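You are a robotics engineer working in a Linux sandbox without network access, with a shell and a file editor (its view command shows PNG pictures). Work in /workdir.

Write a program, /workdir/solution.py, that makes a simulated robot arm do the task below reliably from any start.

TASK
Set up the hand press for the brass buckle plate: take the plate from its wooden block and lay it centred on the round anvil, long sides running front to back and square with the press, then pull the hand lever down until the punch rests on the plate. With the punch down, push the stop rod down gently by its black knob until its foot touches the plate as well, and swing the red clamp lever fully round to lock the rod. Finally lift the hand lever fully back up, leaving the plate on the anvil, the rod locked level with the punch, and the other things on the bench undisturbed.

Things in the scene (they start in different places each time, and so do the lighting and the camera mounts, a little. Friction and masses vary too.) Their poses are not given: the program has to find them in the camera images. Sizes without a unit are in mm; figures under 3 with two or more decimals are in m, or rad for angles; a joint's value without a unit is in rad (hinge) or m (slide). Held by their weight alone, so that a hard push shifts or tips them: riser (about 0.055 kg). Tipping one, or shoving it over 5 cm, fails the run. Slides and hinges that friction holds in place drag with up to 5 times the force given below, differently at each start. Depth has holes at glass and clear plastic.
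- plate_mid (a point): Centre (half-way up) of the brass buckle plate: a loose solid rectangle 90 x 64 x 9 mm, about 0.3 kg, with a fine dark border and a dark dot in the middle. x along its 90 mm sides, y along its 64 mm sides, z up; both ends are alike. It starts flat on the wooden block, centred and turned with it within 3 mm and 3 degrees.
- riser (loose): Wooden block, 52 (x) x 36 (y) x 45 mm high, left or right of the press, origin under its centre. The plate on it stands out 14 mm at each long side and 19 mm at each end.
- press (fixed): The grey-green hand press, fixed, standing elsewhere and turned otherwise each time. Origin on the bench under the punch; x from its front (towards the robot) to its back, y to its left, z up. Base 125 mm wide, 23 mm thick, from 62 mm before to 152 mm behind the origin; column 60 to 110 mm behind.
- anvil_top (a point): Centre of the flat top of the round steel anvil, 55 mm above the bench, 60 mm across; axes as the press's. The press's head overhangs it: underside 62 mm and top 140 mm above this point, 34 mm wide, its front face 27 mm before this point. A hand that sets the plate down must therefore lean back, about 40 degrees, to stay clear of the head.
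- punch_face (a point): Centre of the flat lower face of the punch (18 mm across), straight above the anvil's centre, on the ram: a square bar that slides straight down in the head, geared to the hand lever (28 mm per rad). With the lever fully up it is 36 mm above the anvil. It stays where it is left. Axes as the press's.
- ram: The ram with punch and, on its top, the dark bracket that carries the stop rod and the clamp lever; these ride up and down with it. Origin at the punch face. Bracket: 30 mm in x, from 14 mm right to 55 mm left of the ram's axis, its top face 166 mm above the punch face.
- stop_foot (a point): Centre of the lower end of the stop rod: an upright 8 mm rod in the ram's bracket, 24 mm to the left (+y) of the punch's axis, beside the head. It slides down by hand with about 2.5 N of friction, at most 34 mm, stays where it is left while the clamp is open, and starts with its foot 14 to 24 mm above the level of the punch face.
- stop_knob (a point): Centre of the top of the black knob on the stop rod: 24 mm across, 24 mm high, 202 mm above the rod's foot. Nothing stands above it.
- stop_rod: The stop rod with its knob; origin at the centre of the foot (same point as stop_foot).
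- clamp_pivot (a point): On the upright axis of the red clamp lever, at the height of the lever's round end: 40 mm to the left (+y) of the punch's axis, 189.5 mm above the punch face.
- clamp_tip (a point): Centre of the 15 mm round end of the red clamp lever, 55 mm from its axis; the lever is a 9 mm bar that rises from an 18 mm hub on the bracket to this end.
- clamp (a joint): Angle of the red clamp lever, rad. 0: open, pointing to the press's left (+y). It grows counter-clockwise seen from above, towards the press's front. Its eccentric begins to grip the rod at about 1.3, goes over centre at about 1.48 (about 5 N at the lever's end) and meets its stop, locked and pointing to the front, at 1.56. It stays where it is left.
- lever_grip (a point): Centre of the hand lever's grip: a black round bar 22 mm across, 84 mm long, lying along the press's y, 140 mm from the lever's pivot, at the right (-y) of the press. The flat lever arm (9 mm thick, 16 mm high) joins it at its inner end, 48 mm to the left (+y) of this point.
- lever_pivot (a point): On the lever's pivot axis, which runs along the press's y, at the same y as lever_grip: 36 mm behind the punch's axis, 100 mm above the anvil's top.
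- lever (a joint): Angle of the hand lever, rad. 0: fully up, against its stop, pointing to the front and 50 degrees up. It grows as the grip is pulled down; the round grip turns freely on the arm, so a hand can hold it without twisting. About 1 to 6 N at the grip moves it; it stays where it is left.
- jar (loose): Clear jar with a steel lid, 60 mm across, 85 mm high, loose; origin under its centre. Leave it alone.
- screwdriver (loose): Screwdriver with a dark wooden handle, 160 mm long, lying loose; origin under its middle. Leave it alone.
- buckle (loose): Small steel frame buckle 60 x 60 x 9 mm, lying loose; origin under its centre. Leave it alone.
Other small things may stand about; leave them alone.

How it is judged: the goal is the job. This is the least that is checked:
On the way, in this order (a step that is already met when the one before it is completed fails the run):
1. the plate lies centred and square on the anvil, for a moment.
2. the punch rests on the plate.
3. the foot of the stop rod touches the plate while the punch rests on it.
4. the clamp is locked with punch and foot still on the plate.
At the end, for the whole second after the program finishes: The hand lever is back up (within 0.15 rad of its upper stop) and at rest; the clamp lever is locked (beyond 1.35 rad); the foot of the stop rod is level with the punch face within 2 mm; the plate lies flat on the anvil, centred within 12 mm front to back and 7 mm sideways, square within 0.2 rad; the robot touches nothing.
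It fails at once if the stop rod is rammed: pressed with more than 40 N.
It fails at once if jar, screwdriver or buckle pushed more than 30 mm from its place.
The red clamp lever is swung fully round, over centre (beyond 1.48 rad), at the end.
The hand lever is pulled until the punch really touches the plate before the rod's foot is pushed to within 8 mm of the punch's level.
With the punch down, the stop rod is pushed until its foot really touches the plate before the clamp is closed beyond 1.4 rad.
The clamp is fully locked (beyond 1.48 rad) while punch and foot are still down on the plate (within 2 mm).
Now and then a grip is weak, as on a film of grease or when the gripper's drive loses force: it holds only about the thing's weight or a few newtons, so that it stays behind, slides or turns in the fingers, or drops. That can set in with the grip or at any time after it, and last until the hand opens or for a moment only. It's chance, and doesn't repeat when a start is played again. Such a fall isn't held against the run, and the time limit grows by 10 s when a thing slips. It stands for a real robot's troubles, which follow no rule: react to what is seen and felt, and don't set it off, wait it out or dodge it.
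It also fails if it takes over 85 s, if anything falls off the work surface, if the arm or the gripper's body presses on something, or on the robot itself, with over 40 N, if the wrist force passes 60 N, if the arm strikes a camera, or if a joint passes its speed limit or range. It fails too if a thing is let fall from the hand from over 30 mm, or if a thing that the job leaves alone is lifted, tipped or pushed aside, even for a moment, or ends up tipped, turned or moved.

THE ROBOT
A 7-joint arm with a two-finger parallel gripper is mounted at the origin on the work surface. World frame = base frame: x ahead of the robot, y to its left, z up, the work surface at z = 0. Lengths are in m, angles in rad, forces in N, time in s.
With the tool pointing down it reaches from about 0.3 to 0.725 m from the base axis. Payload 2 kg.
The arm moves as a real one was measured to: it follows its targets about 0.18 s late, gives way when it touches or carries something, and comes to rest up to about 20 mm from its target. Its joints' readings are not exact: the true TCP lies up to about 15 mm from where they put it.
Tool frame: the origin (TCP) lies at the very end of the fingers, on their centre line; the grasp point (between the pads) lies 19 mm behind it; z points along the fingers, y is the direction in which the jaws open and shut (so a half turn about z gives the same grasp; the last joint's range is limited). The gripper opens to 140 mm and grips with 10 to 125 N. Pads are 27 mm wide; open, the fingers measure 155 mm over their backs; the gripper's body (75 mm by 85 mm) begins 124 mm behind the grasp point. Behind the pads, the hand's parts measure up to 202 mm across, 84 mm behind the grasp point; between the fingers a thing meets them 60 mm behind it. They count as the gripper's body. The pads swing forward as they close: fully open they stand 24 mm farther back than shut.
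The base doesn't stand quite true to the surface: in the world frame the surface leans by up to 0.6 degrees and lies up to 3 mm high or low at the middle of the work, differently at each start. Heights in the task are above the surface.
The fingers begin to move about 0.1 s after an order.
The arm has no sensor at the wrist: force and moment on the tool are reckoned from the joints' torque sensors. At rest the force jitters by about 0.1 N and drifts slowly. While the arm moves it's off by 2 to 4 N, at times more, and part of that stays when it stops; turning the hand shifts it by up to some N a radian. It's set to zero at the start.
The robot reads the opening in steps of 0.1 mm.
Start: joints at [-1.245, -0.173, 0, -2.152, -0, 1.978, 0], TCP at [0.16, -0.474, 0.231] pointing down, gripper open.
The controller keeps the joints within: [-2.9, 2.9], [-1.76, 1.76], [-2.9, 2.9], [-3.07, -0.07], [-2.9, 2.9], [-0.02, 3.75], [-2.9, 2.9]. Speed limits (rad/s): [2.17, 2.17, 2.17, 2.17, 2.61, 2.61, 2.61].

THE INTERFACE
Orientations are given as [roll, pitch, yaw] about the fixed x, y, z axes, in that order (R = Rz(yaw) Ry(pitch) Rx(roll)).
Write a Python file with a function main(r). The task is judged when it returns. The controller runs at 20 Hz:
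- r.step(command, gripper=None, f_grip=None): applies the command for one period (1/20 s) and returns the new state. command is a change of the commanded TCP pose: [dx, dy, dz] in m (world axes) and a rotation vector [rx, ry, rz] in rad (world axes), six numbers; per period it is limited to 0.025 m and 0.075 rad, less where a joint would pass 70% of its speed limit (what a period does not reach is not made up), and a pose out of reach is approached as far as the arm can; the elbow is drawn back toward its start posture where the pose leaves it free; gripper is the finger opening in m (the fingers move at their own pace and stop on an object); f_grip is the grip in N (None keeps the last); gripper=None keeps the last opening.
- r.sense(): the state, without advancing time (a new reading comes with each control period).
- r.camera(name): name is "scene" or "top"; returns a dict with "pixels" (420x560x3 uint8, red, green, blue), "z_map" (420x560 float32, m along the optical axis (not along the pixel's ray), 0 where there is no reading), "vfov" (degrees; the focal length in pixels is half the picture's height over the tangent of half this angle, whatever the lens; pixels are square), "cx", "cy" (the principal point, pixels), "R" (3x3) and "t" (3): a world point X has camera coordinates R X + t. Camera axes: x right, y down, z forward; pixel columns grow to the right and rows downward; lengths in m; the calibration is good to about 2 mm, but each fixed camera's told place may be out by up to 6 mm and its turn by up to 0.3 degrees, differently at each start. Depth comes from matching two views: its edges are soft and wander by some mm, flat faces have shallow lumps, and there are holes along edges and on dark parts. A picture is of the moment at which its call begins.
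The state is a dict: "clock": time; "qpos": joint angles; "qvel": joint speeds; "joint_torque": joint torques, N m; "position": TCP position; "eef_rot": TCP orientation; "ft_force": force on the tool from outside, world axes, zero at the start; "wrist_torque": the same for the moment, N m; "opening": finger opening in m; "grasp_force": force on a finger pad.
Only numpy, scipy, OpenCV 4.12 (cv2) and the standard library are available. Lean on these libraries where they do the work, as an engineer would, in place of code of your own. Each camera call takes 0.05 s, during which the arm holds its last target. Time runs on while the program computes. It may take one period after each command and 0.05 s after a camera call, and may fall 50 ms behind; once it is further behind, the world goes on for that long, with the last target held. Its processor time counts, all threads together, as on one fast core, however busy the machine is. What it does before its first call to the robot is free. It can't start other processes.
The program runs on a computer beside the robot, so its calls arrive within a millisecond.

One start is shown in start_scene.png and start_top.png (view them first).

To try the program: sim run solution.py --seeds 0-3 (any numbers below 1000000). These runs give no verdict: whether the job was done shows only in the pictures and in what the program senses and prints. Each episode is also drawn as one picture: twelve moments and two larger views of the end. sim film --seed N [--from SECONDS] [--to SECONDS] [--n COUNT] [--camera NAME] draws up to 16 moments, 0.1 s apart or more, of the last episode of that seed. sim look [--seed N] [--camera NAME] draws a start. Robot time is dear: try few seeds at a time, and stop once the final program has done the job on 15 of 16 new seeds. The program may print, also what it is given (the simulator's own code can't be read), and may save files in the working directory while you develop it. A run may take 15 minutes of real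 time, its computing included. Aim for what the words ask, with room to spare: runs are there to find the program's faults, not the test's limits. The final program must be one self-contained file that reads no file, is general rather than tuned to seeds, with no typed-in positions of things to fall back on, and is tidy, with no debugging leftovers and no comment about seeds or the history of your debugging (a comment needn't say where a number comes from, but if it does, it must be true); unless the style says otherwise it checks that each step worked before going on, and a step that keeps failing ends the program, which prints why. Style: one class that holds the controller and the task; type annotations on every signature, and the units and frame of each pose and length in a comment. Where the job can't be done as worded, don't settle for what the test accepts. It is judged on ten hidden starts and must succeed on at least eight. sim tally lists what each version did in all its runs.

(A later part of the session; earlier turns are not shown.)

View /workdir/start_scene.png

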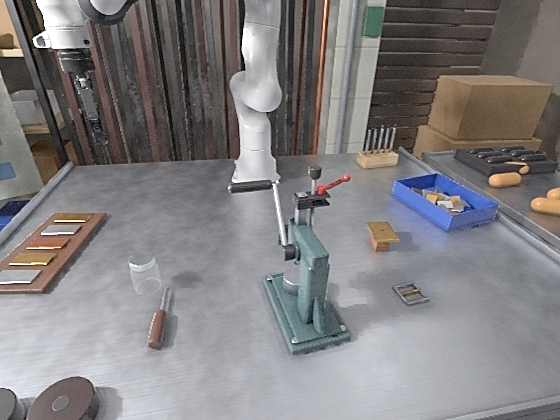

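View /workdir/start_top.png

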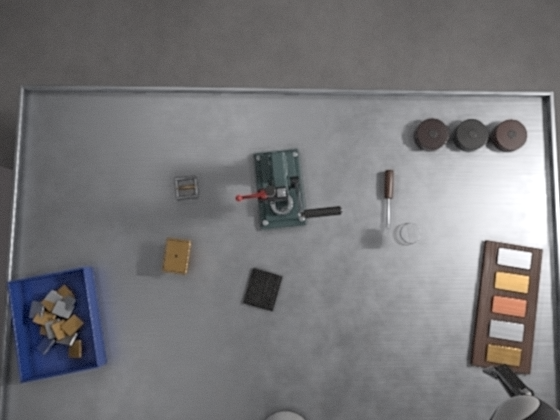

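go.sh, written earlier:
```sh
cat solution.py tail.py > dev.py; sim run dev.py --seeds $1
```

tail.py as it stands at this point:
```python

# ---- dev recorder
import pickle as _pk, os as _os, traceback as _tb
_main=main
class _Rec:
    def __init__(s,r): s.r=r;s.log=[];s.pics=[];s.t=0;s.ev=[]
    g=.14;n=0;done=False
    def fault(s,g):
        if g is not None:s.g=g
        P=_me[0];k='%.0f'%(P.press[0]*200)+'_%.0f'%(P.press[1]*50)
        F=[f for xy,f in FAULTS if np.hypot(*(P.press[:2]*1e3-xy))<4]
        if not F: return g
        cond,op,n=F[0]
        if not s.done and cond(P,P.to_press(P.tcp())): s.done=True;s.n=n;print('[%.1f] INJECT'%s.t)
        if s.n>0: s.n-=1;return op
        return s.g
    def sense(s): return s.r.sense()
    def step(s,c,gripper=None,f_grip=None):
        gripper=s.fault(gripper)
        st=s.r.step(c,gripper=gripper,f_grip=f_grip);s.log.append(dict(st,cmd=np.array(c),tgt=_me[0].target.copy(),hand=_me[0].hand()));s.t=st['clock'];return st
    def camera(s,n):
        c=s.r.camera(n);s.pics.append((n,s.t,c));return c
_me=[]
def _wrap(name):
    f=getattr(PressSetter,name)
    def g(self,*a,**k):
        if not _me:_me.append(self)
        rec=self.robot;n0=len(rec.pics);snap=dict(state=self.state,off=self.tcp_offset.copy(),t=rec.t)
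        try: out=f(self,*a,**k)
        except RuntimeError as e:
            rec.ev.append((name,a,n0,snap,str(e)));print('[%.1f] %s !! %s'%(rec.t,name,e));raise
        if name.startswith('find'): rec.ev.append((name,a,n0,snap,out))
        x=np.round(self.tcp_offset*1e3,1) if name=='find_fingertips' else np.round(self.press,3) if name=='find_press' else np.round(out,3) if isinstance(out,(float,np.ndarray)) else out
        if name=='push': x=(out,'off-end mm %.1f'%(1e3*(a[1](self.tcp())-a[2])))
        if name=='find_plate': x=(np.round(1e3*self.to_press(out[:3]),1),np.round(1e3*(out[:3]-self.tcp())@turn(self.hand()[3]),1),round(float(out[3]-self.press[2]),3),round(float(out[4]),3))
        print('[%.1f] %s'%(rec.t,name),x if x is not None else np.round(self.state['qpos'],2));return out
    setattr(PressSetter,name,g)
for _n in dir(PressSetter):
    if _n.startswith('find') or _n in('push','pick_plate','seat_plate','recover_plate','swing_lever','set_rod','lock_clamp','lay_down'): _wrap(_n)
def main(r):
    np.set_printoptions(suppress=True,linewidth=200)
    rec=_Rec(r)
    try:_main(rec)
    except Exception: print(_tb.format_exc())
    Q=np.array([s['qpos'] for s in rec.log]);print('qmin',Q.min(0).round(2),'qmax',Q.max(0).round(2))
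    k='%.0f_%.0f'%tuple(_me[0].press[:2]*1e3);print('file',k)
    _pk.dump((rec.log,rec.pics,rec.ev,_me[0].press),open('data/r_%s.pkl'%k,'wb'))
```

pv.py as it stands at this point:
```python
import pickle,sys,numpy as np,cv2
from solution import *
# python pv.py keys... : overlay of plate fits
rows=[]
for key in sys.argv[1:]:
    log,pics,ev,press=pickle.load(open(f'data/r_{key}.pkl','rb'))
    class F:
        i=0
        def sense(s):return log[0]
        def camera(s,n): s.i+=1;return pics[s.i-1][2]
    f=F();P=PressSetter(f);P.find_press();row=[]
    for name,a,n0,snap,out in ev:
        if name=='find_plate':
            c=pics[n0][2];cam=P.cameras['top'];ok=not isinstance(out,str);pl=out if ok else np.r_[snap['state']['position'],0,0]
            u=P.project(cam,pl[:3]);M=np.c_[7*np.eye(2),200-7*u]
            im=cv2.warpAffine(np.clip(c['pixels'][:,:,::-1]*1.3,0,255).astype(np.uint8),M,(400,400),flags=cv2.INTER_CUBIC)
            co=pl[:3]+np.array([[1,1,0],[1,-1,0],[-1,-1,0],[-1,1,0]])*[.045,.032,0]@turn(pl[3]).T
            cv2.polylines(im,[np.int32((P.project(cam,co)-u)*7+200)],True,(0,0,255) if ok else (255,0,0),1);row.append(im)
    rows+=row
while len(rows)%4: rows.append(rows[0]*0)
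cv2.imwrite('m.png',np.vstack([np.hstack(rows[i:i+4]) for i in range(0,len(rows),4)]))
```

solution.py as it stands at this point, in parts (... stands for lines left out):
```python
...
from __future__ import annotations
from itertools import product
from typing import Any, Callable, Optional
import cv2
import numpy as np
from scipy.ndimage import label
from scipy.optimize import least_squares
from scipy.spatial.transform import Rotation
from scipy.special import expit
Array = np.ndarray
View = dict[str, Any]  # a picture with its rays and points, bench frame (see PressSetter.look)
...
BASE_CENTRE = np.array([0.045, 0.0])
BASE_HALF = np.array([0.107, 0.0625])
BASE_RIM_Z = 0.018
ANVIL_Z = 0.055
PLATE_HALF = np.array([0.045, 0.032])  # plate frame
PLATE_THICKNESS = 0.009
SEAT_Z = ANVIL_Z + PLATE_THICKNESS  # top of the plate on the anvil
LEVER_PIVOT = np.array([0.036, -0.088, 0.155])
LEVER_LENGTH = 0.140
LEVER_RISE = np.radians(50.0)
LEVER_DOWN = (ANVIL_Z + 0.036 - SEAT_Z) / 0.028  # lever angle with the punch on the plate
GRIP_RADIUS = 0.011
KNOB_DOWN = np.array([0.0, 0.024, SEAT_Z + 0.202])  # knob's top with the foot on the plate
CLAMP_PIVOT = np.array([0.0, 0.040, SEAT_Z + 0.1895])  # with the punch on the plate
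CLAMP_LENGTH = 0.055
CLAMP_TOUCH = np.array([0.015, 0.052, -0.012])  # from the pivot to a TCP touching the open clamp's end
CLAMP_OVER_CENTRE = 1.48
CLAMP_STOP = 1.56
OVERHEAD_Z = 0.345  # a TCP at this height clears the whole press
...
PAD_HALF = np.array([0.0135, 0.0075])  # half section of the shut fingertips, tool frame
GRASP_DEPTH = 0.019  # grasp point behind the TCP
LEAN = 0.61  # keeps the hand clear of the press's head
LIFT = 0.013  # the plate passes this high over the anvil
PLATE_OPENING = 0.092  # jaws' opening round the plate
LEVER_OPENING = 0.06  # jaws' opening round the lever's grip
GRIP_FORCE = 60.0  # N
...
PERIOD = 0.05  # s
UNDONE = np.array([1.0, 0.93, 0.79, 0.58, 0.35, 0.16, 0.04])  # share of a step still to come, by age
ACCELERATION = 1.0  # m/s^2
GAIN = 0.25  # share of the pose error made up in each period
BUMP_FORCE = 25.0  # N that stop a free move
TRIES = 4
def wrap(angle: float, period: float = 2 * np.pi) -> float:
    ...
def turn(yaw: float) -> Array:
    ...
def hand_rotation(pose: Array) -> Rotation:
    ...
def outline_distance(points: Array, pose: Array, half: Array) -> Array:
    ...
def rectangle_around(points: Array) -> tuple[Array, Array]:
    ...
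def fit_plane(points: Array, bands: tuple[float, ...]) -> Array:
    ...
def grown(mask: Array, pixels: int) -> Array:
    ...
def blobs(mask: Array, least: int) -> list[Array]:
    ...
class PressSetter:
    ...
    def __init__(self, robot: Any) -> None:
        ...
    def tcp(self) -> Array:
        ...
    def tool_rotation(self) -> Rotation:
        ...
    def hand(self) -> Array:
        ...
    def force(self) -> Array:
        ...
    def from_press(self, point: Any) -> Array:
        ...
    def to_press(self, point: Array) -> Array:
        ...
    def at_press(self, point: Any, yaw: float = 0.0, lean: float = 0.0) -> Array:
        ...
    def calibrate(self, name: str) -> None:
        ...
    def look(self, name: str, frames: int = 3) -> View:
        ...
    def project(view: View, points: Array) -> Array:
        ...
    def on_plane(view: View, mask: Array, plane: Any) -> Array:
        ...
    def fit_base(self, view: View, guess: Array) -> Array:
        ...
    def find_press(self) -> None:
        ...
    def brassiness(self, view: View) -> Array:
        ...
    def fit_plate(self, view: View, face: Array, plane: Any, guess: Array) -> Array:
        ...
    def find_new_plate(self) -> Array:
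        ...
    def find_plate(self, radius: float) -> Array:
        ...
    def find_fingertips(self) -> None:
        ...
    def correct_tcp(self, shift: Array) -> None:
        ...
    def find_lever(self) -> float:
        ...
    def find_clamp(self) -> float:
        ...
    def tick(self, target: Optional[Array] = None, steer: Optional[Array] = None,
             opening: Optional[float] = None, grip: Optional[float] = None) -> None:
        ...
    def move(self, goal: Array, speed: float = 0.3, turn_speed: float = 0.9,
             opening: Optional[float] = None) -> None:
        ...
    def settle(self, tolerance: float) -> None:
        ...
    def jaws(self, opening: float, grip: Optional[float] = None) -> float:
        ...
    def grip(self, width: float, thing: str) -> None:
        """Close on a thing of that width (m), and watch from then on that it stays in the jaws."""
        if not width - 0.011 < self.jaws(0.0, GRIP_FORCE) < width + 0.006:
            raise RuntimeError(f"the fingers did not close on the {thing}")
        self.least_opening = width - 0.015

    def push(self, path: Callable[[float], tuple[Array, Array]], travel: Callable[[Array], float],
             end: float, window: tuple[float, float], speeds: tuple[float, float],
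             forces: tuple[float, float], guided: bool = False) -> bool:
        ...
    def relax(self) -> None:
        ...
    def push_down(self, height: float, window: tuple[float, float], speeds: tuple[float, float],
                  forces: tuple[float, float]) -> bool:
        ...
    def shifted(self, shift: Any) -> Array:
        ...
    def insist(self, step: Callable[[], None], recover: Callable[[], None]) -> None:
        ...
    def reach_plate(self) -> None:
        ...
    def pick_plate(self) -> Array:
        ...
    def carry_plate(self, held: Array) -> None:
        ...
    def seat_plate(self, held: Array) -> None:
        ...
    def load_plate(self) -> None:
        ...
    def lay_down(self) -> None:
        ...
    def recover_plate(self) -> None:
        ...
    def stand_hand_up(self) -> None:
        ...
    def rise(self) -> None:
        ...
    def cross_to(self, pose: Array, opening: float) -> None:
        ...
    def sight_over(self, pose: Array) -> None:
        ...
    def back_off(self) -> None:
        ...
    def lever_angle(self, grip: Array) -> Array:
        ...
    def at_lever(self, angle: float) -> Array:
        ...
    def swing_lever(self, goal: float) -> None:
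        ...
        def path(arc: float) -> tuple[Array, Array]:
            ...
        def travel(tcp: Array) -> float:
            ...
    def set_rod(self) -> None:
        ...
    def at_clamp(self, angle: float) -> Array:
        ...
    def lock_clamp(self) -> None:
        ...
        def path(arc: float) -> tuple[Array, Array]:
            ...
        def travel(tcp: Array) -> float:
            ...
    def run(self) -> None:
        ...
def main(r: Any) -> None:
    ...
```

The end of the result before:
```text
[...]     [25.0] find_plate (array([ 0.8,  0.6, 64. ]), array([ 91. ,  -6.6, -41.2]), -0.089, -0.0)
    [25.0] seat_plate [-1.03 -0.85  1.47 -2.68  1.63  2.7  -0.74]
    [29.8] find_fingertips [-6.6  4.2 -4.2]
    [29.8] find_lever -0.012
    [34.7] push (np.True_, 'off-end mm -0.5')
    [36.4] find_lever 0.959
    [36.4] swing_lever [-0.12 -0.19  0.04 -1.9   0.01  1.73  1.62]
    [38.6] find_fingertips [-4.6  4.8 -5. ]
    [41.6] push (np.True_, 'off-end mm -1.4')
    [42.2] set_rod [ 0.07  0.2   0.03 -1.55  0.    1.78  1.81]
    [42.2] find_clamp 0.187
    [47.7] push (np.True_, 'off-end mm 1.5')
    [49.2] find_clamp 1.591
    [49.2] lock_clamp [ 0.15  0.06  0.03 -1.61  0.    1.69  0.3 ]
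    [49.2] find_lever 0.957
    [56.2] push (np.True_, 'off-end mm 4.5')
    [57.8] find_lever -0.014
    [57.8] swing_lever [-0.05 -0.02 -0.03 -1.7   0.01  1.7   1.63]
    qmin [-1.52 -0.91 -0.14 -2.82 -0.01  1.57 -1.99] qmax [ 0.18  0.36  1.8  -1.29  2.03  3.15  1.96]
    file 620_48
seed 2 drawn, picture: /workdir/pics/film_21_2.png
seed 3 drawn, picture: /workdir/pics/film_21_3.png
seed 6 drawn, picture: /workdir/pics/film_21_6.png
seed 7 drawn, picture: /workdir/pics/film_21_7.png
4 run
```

```bash
cd /workdir; sed -i "s/s.pics.append((n,s.t,c))/s.pics.append((n,s.t,dict(c,z_map=(np.minimum(c['z_map'],3)*2e4).astype(np.uint16)) if len(s.pics)<50 else None))/" tail.py; sed -i "s/return pics\[s.i-1\]\[2\]/c=pics[s.i-1][2];return dict(c,z_map=c['z_map']\/2e4)/" pv.py cv.py; rm data/r_*; sim film --seed 6 --from 14.4 --to 23 --n 16 --camera top; sim film --seed 7 --from 21 --to 25 --n 8 --camera top
```

```text
picture: /workdir/pics/part_0_6.png
picture: /workdir/pics/part_1_7.png
```

View /workdir/pics/part_0_6.png

View /workdir/pics/part_1_7.png

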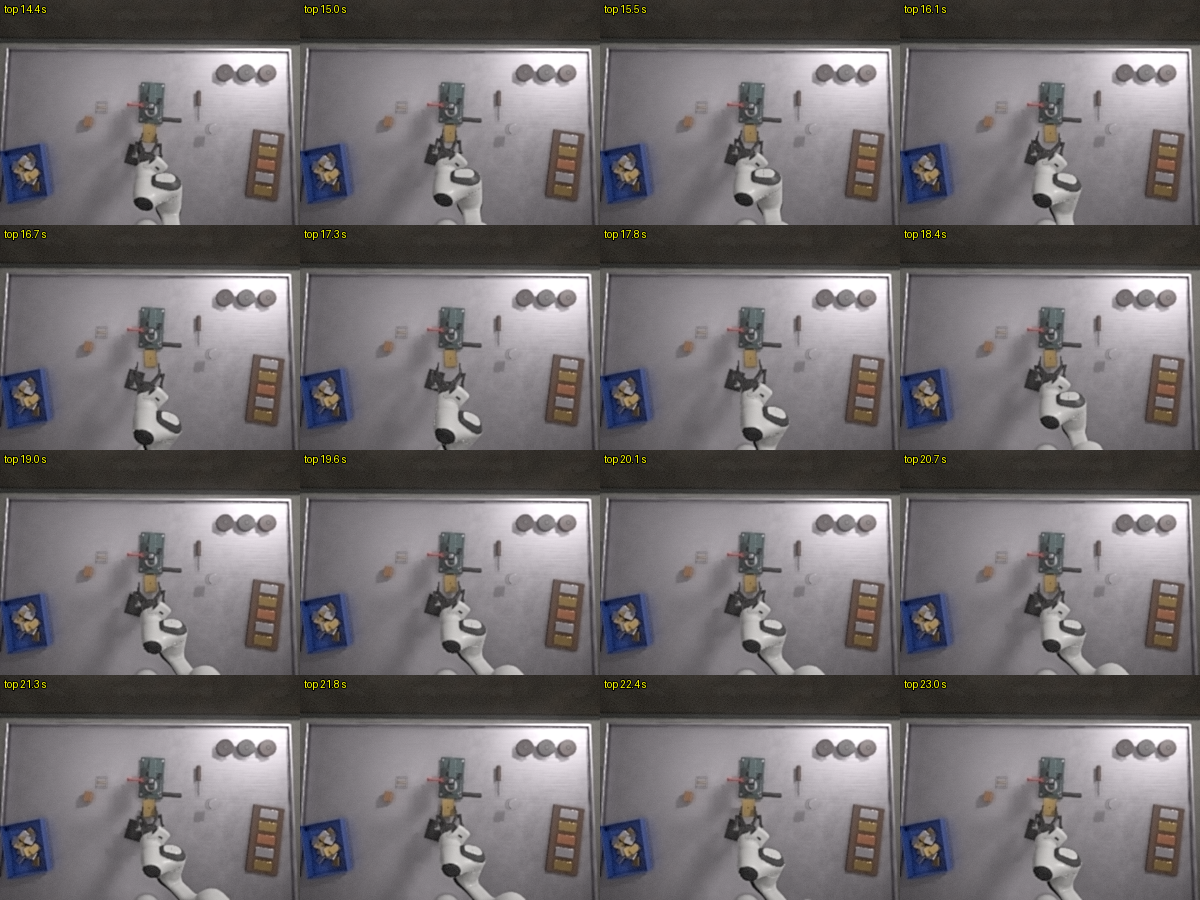

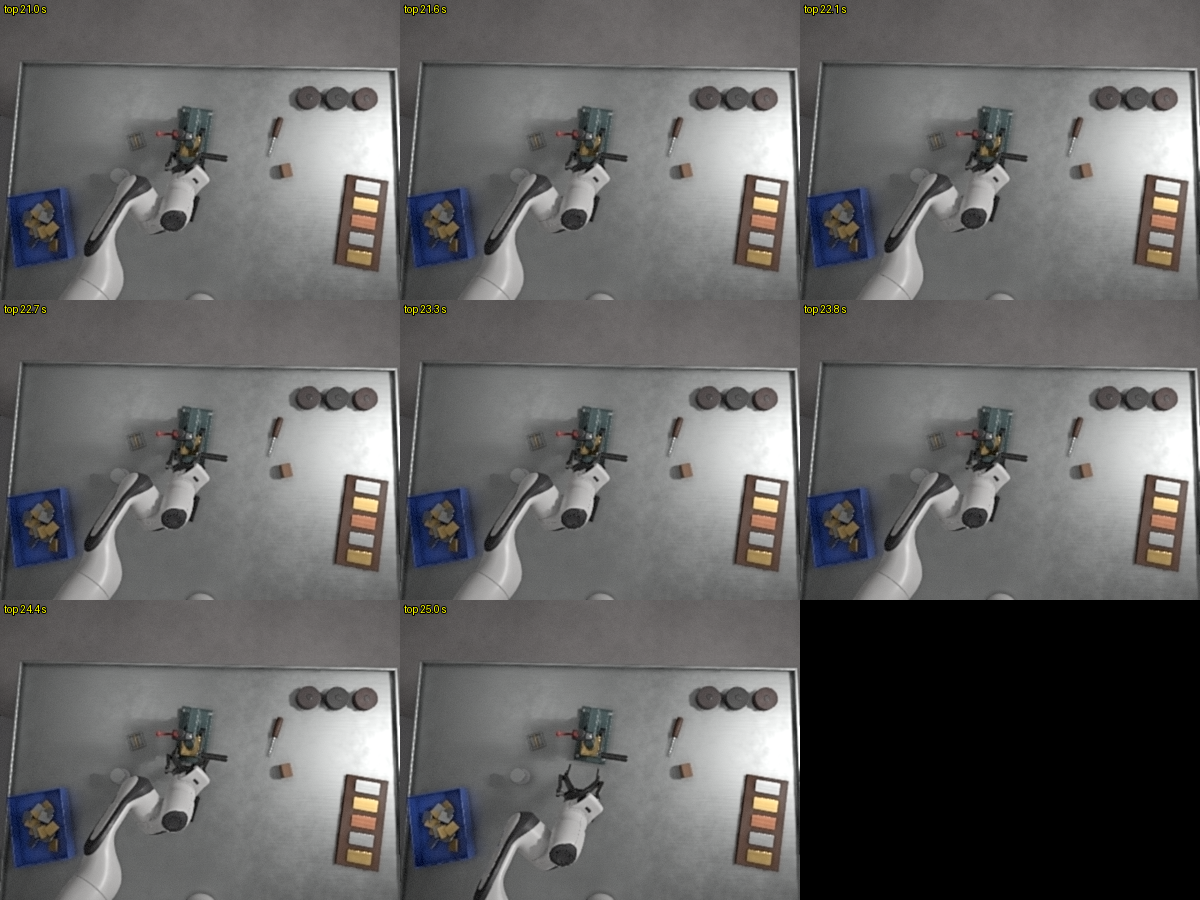

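```bash
cd /workdir; python3 - <<'E'
s=open('solution.py').read()
a='''        if not width - 0.011 <'''
s=s.replace(a,'''        for opening in np.arange(self.state["opening"], width - 0.004, -0.004):
            self.tick(opening=opening, grip=GRIP_FORCE)
'''+a).replace('"""Close on a thing of that width (m), and watch','"""Close gently on a thing of that width (m), and watch')
open('solution.py','w').write(s)
E
cat > faults.py <<'E'
FAULTS=[((607,63),(lambda P,p:P.least_opening>.04 and p[1]>-.2,.0642,4)),
((635,6),(lambda P,p:P.least_opening>.04 and abs(p[1])<.02 and p[0]>-.06,.075,6)),
((613,-20),(lambda P,p:P.least_opening>.04 and abs(p[1])<.02 and p[0]>-.12,.075,6)),]
E
bash go.sh 1,4,6,7 faults.py | grep -v -E "lever|clamp|rod"
```

```text
seed 1: ran (61.12 s, 0.12 s of it while the program computed)
  peaks (forces smoothed over 0.04 s; joint_speed as a share of its limit): {'wrist_N': 14.17, 'joint_speed': 0.59}
  printed:
    [0.0] find_press [0.607 0.063 0.216]
    [0.0] find_new_plate [ 0.509 -0.32   0.054 -0.091 -0.   ]
    [4.5] find_fingertips [-10.8  11.8 -10.5]
    [7.4] pick_plate [0.009 0.    0.012]
    [9.3] INJECT
    Trying again: the load has slipped out of the fingers.
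    [11.6] find_plate (array([-166.4, -155.3,    9. ]), array([  34. ,  -20.5, -106.5]), -0.133, 0.014)
    [11.6] recover_plate [-0.32 -0.45  0.21 -2.93  1.28  3.   -1.31]
    [14.7] push (np.True_, 'off-end mm 3.0')
    [16.3] pick_plate [0.    0.    0.005]
    [20.1] find_plate (array([-102.8,   -0.1,   76.8]), array([ 1.5, -1.6,  5.6]), 0.031, 0.031)
    [23.4] push (np.True_, 'off-end mm -0.4')
    [25.8] find_plate (array([ 1.3, -4.3, 64. ]), array([ 80.8,  -7.8, -43.1]), 0.017, -0.0)
    [25.8] seat_plate [ 0.22 -0.17  0.01 -2.71  1.29  3.13 -1.28]
    [30.7] find_fingertips [-9.4 10.4 -6.6]
    [36.3] push (np.True_, 'off-end mm 2.0')
    [39.8] find_fingertips [-10.8  10.7  -8. ]
    [42.9] push (np.True_, 'off-end mm -0.4')
    [49.0] push (np.True_, 'off-end mm 1.8')
    [57.5] push (np.True_, 'off-end mm 1.1')
    qmin [-1.25 -0.55 -0.18 -2.93 -0.01  1.56 -2.41] qmax [ 0.22  0.28  0.68 -1.32  2.11  3.24  1.66]
    file 607_63
seed 4: ran (18.92 s, 0.07 s of it while the program computed)
  peaks (forces smoothed over 0.04 s; joint_speed as a share of its limit): {'wrist_N': 33.82, 'joint_speed': 0.58}
  printed:
    [0.0] find_press [ 0.635  0.006 -0.187]
    [0.0] find_new_plate [ 0.538 -0.3    0.053 -0.2   -0.   ]
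    [4.9] find_fingertips [-8.   6.7 -7.1]
    [7.8] pick_plate [0.009 0.    0.012]
    [13.4] find_plate (array([-100.5,   -7.1,   75. ]), array([12.7, -5.4,  8.6]), -0.016, 0.071)
    [14.8] INJECT
    [15.3] seat_plate !! the load has slipped out of the fingers
    Trying again: the load has slipped out of the fingers.
    [15.4] recover_plate !! the hand bumped into something
    Trying again: the hand bumped into something.
    [16.5] recover_plate !! the hand bumped into something
    Trying again: the hand bumped into something.
    [17.6] recover_plate !! the hand bumped into something
    Stopped: the hand bumped into something.
    qmin [-1.61 -0.81 -0.16 -2.81 -0.    1.98 -1.84] qmax [-0.25  0.19  1.79 -2.15  1.93  3.21  0.  ]
    file 635_6
seed 6: ran (79.96 s, 0.16 s of it while the program computed)
  peaks (forces smoothed over 0.04 s; joint_speed as a share of its limit): {'wrist_N': 29.98, 'joint_speed': 0.72}
  printed:
    [0.0] find_press [ 0.612 -0.019 -0.047]
    [0.0] find_new_plate [ 0.559  0.3    0.053 -0.17  -0.   ]
    [6.9] find_fingertips [-9.  -5.2 -6.8]
    [10.2] pick_plate [0.009 0.    0.012]
    [14.9] INJECT
    Trying again: the load has slipped out of the fingers.
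    [17.1] find_plate (array([-110.1,   -3.2,    8.3]), array([  33. ,   -6.5, -100.8]), 0.137, 0.018)
    [17.1] recover_plate [ 0.58 -0.52 -0.85 -2.88 -1.53  2.92  1.18]
    [21.2] push (np.True_, 'off-end mm 3.9')
    [22.6] pick_plate !! the hand bumped into something
    Trying again: the hand bumped into something.
    [26.8] push (np.True_, 'off-end mm 3.9')
    [26.9] lay_down [ 1.86 -0.6  -1.67 -2.71 -2.09  2.52  1.88]
    [28.7] find_plate (array([-153.3,  173.6,    9. ]), array([  28.3,   -2.2, -104.6]), 0.117, -0.034)
    [28.7] recover_plate [ 1.24 -0.71 -0.96 -2.87 -1.57  2.52  1.47]
    [32.3] push (np.True_, 'off-end mm 4.5')
    [33.9] pick_plate [0.    0.    0.005]
    [37.6] find_plate (array([-101. ,    1.7,   79. ]), array([2.7, 3.9, 7.5]), -0.034, 0.023)
    [42.5] push (np.True_, 'off-end mm -1.6')
    [43.8] find_plate (array([-6.6,  2.8, 64. ]), array([ 76.6,   5.8, -39.9]), 0.101, -0.0)
    [43.8] seat_plate [ 1.14 -0.72 -1.34 -2.69 -1.7   2.62  1.22]
    [48.7] find_fingertips [-6.2  7.6 -2.2]
    [54.0] push (np.True_, 'off-end mm 1.0')
    [57.6] find_fingertips [-7.4  5.3 -4.6]
    [60.8] push (np.True_, 'off-end mm -0.1')
    [67.3] push (np.True_, 'off-end mm 1.4')
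    [76.4] push (np.True_, 'off-end mm 2.4')
    qmin [-1.25 -0.92 -1.83 -2.88 -2.36  1.48 -0.  ] qmax [ 1.87  0.35  0.49 -1.32  0.08  3.23  2.57]
    file 612_-19
seed 7: ran (53.6 s)
  peaks (forces smoothed over 0.04 s; joint_speed as a share of its limit): {'wrist_N': 14.47, 'joint_speed': 0.59}
  printed:
    [0.0] find_press [ 0.62   0.048 -0.133]
    [0.0] find_new_plate [ 0.535 -0.309  0.053  0.265 -0.   ]
    [4.3] find_fingertips [-4.2  2.8 -5. ]
    [7.6] pick_plate [0.009 0.    0.012]
    [13.4] find_plate (array([-105.2,   -8. ,   77.9]), array([ 8.2, -6.3, 11.8]), -0.029, 0.007)
    [17.2] push (np.True_, 'off-end mm 2.9')
    [18.5] find_plate (array([ 0.8, -0.1, 64. ]), array([ 82. ,  -8.4, -35.1]), -0.085, -0.0)
    [18.5] seat_plate [-1.09 -0.86  1.52 -2.65  1.67  2.69 -0.78]
    [23.4] find_fingertips [-6.6  4.2 -4. ]
    [27.9] push (np.True_, 'off-end mm -1.6')
    [31.7] find_fingertips [-6.7  4.  -6.2]
    [34.8] push (np.True_, 'off-end mm -0.3')
    [41.0] push (np.True_, 'off-end mm 2.6')
    [50.0] push (np.True_, 'off-end mm 3.1')
    qmin [-1.52 -0.93 -0.14 -2.81 -0.01  1.57 -1.98] qmax [ 0.18  0.37  1.81 -1.28  2.05  3.15  1.96]
    file 620_48
seed 1 drawn, picture: /workdir/pics/film_25_1.png
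seed 4 drawn, picture: /workdir/pics/film_25_4.png
seed 6 drawn, picture: /workdir/pics/film_25_6.png
seed 7 drawn, picture: /workdir/pics/film_25_7.png
4 run
```

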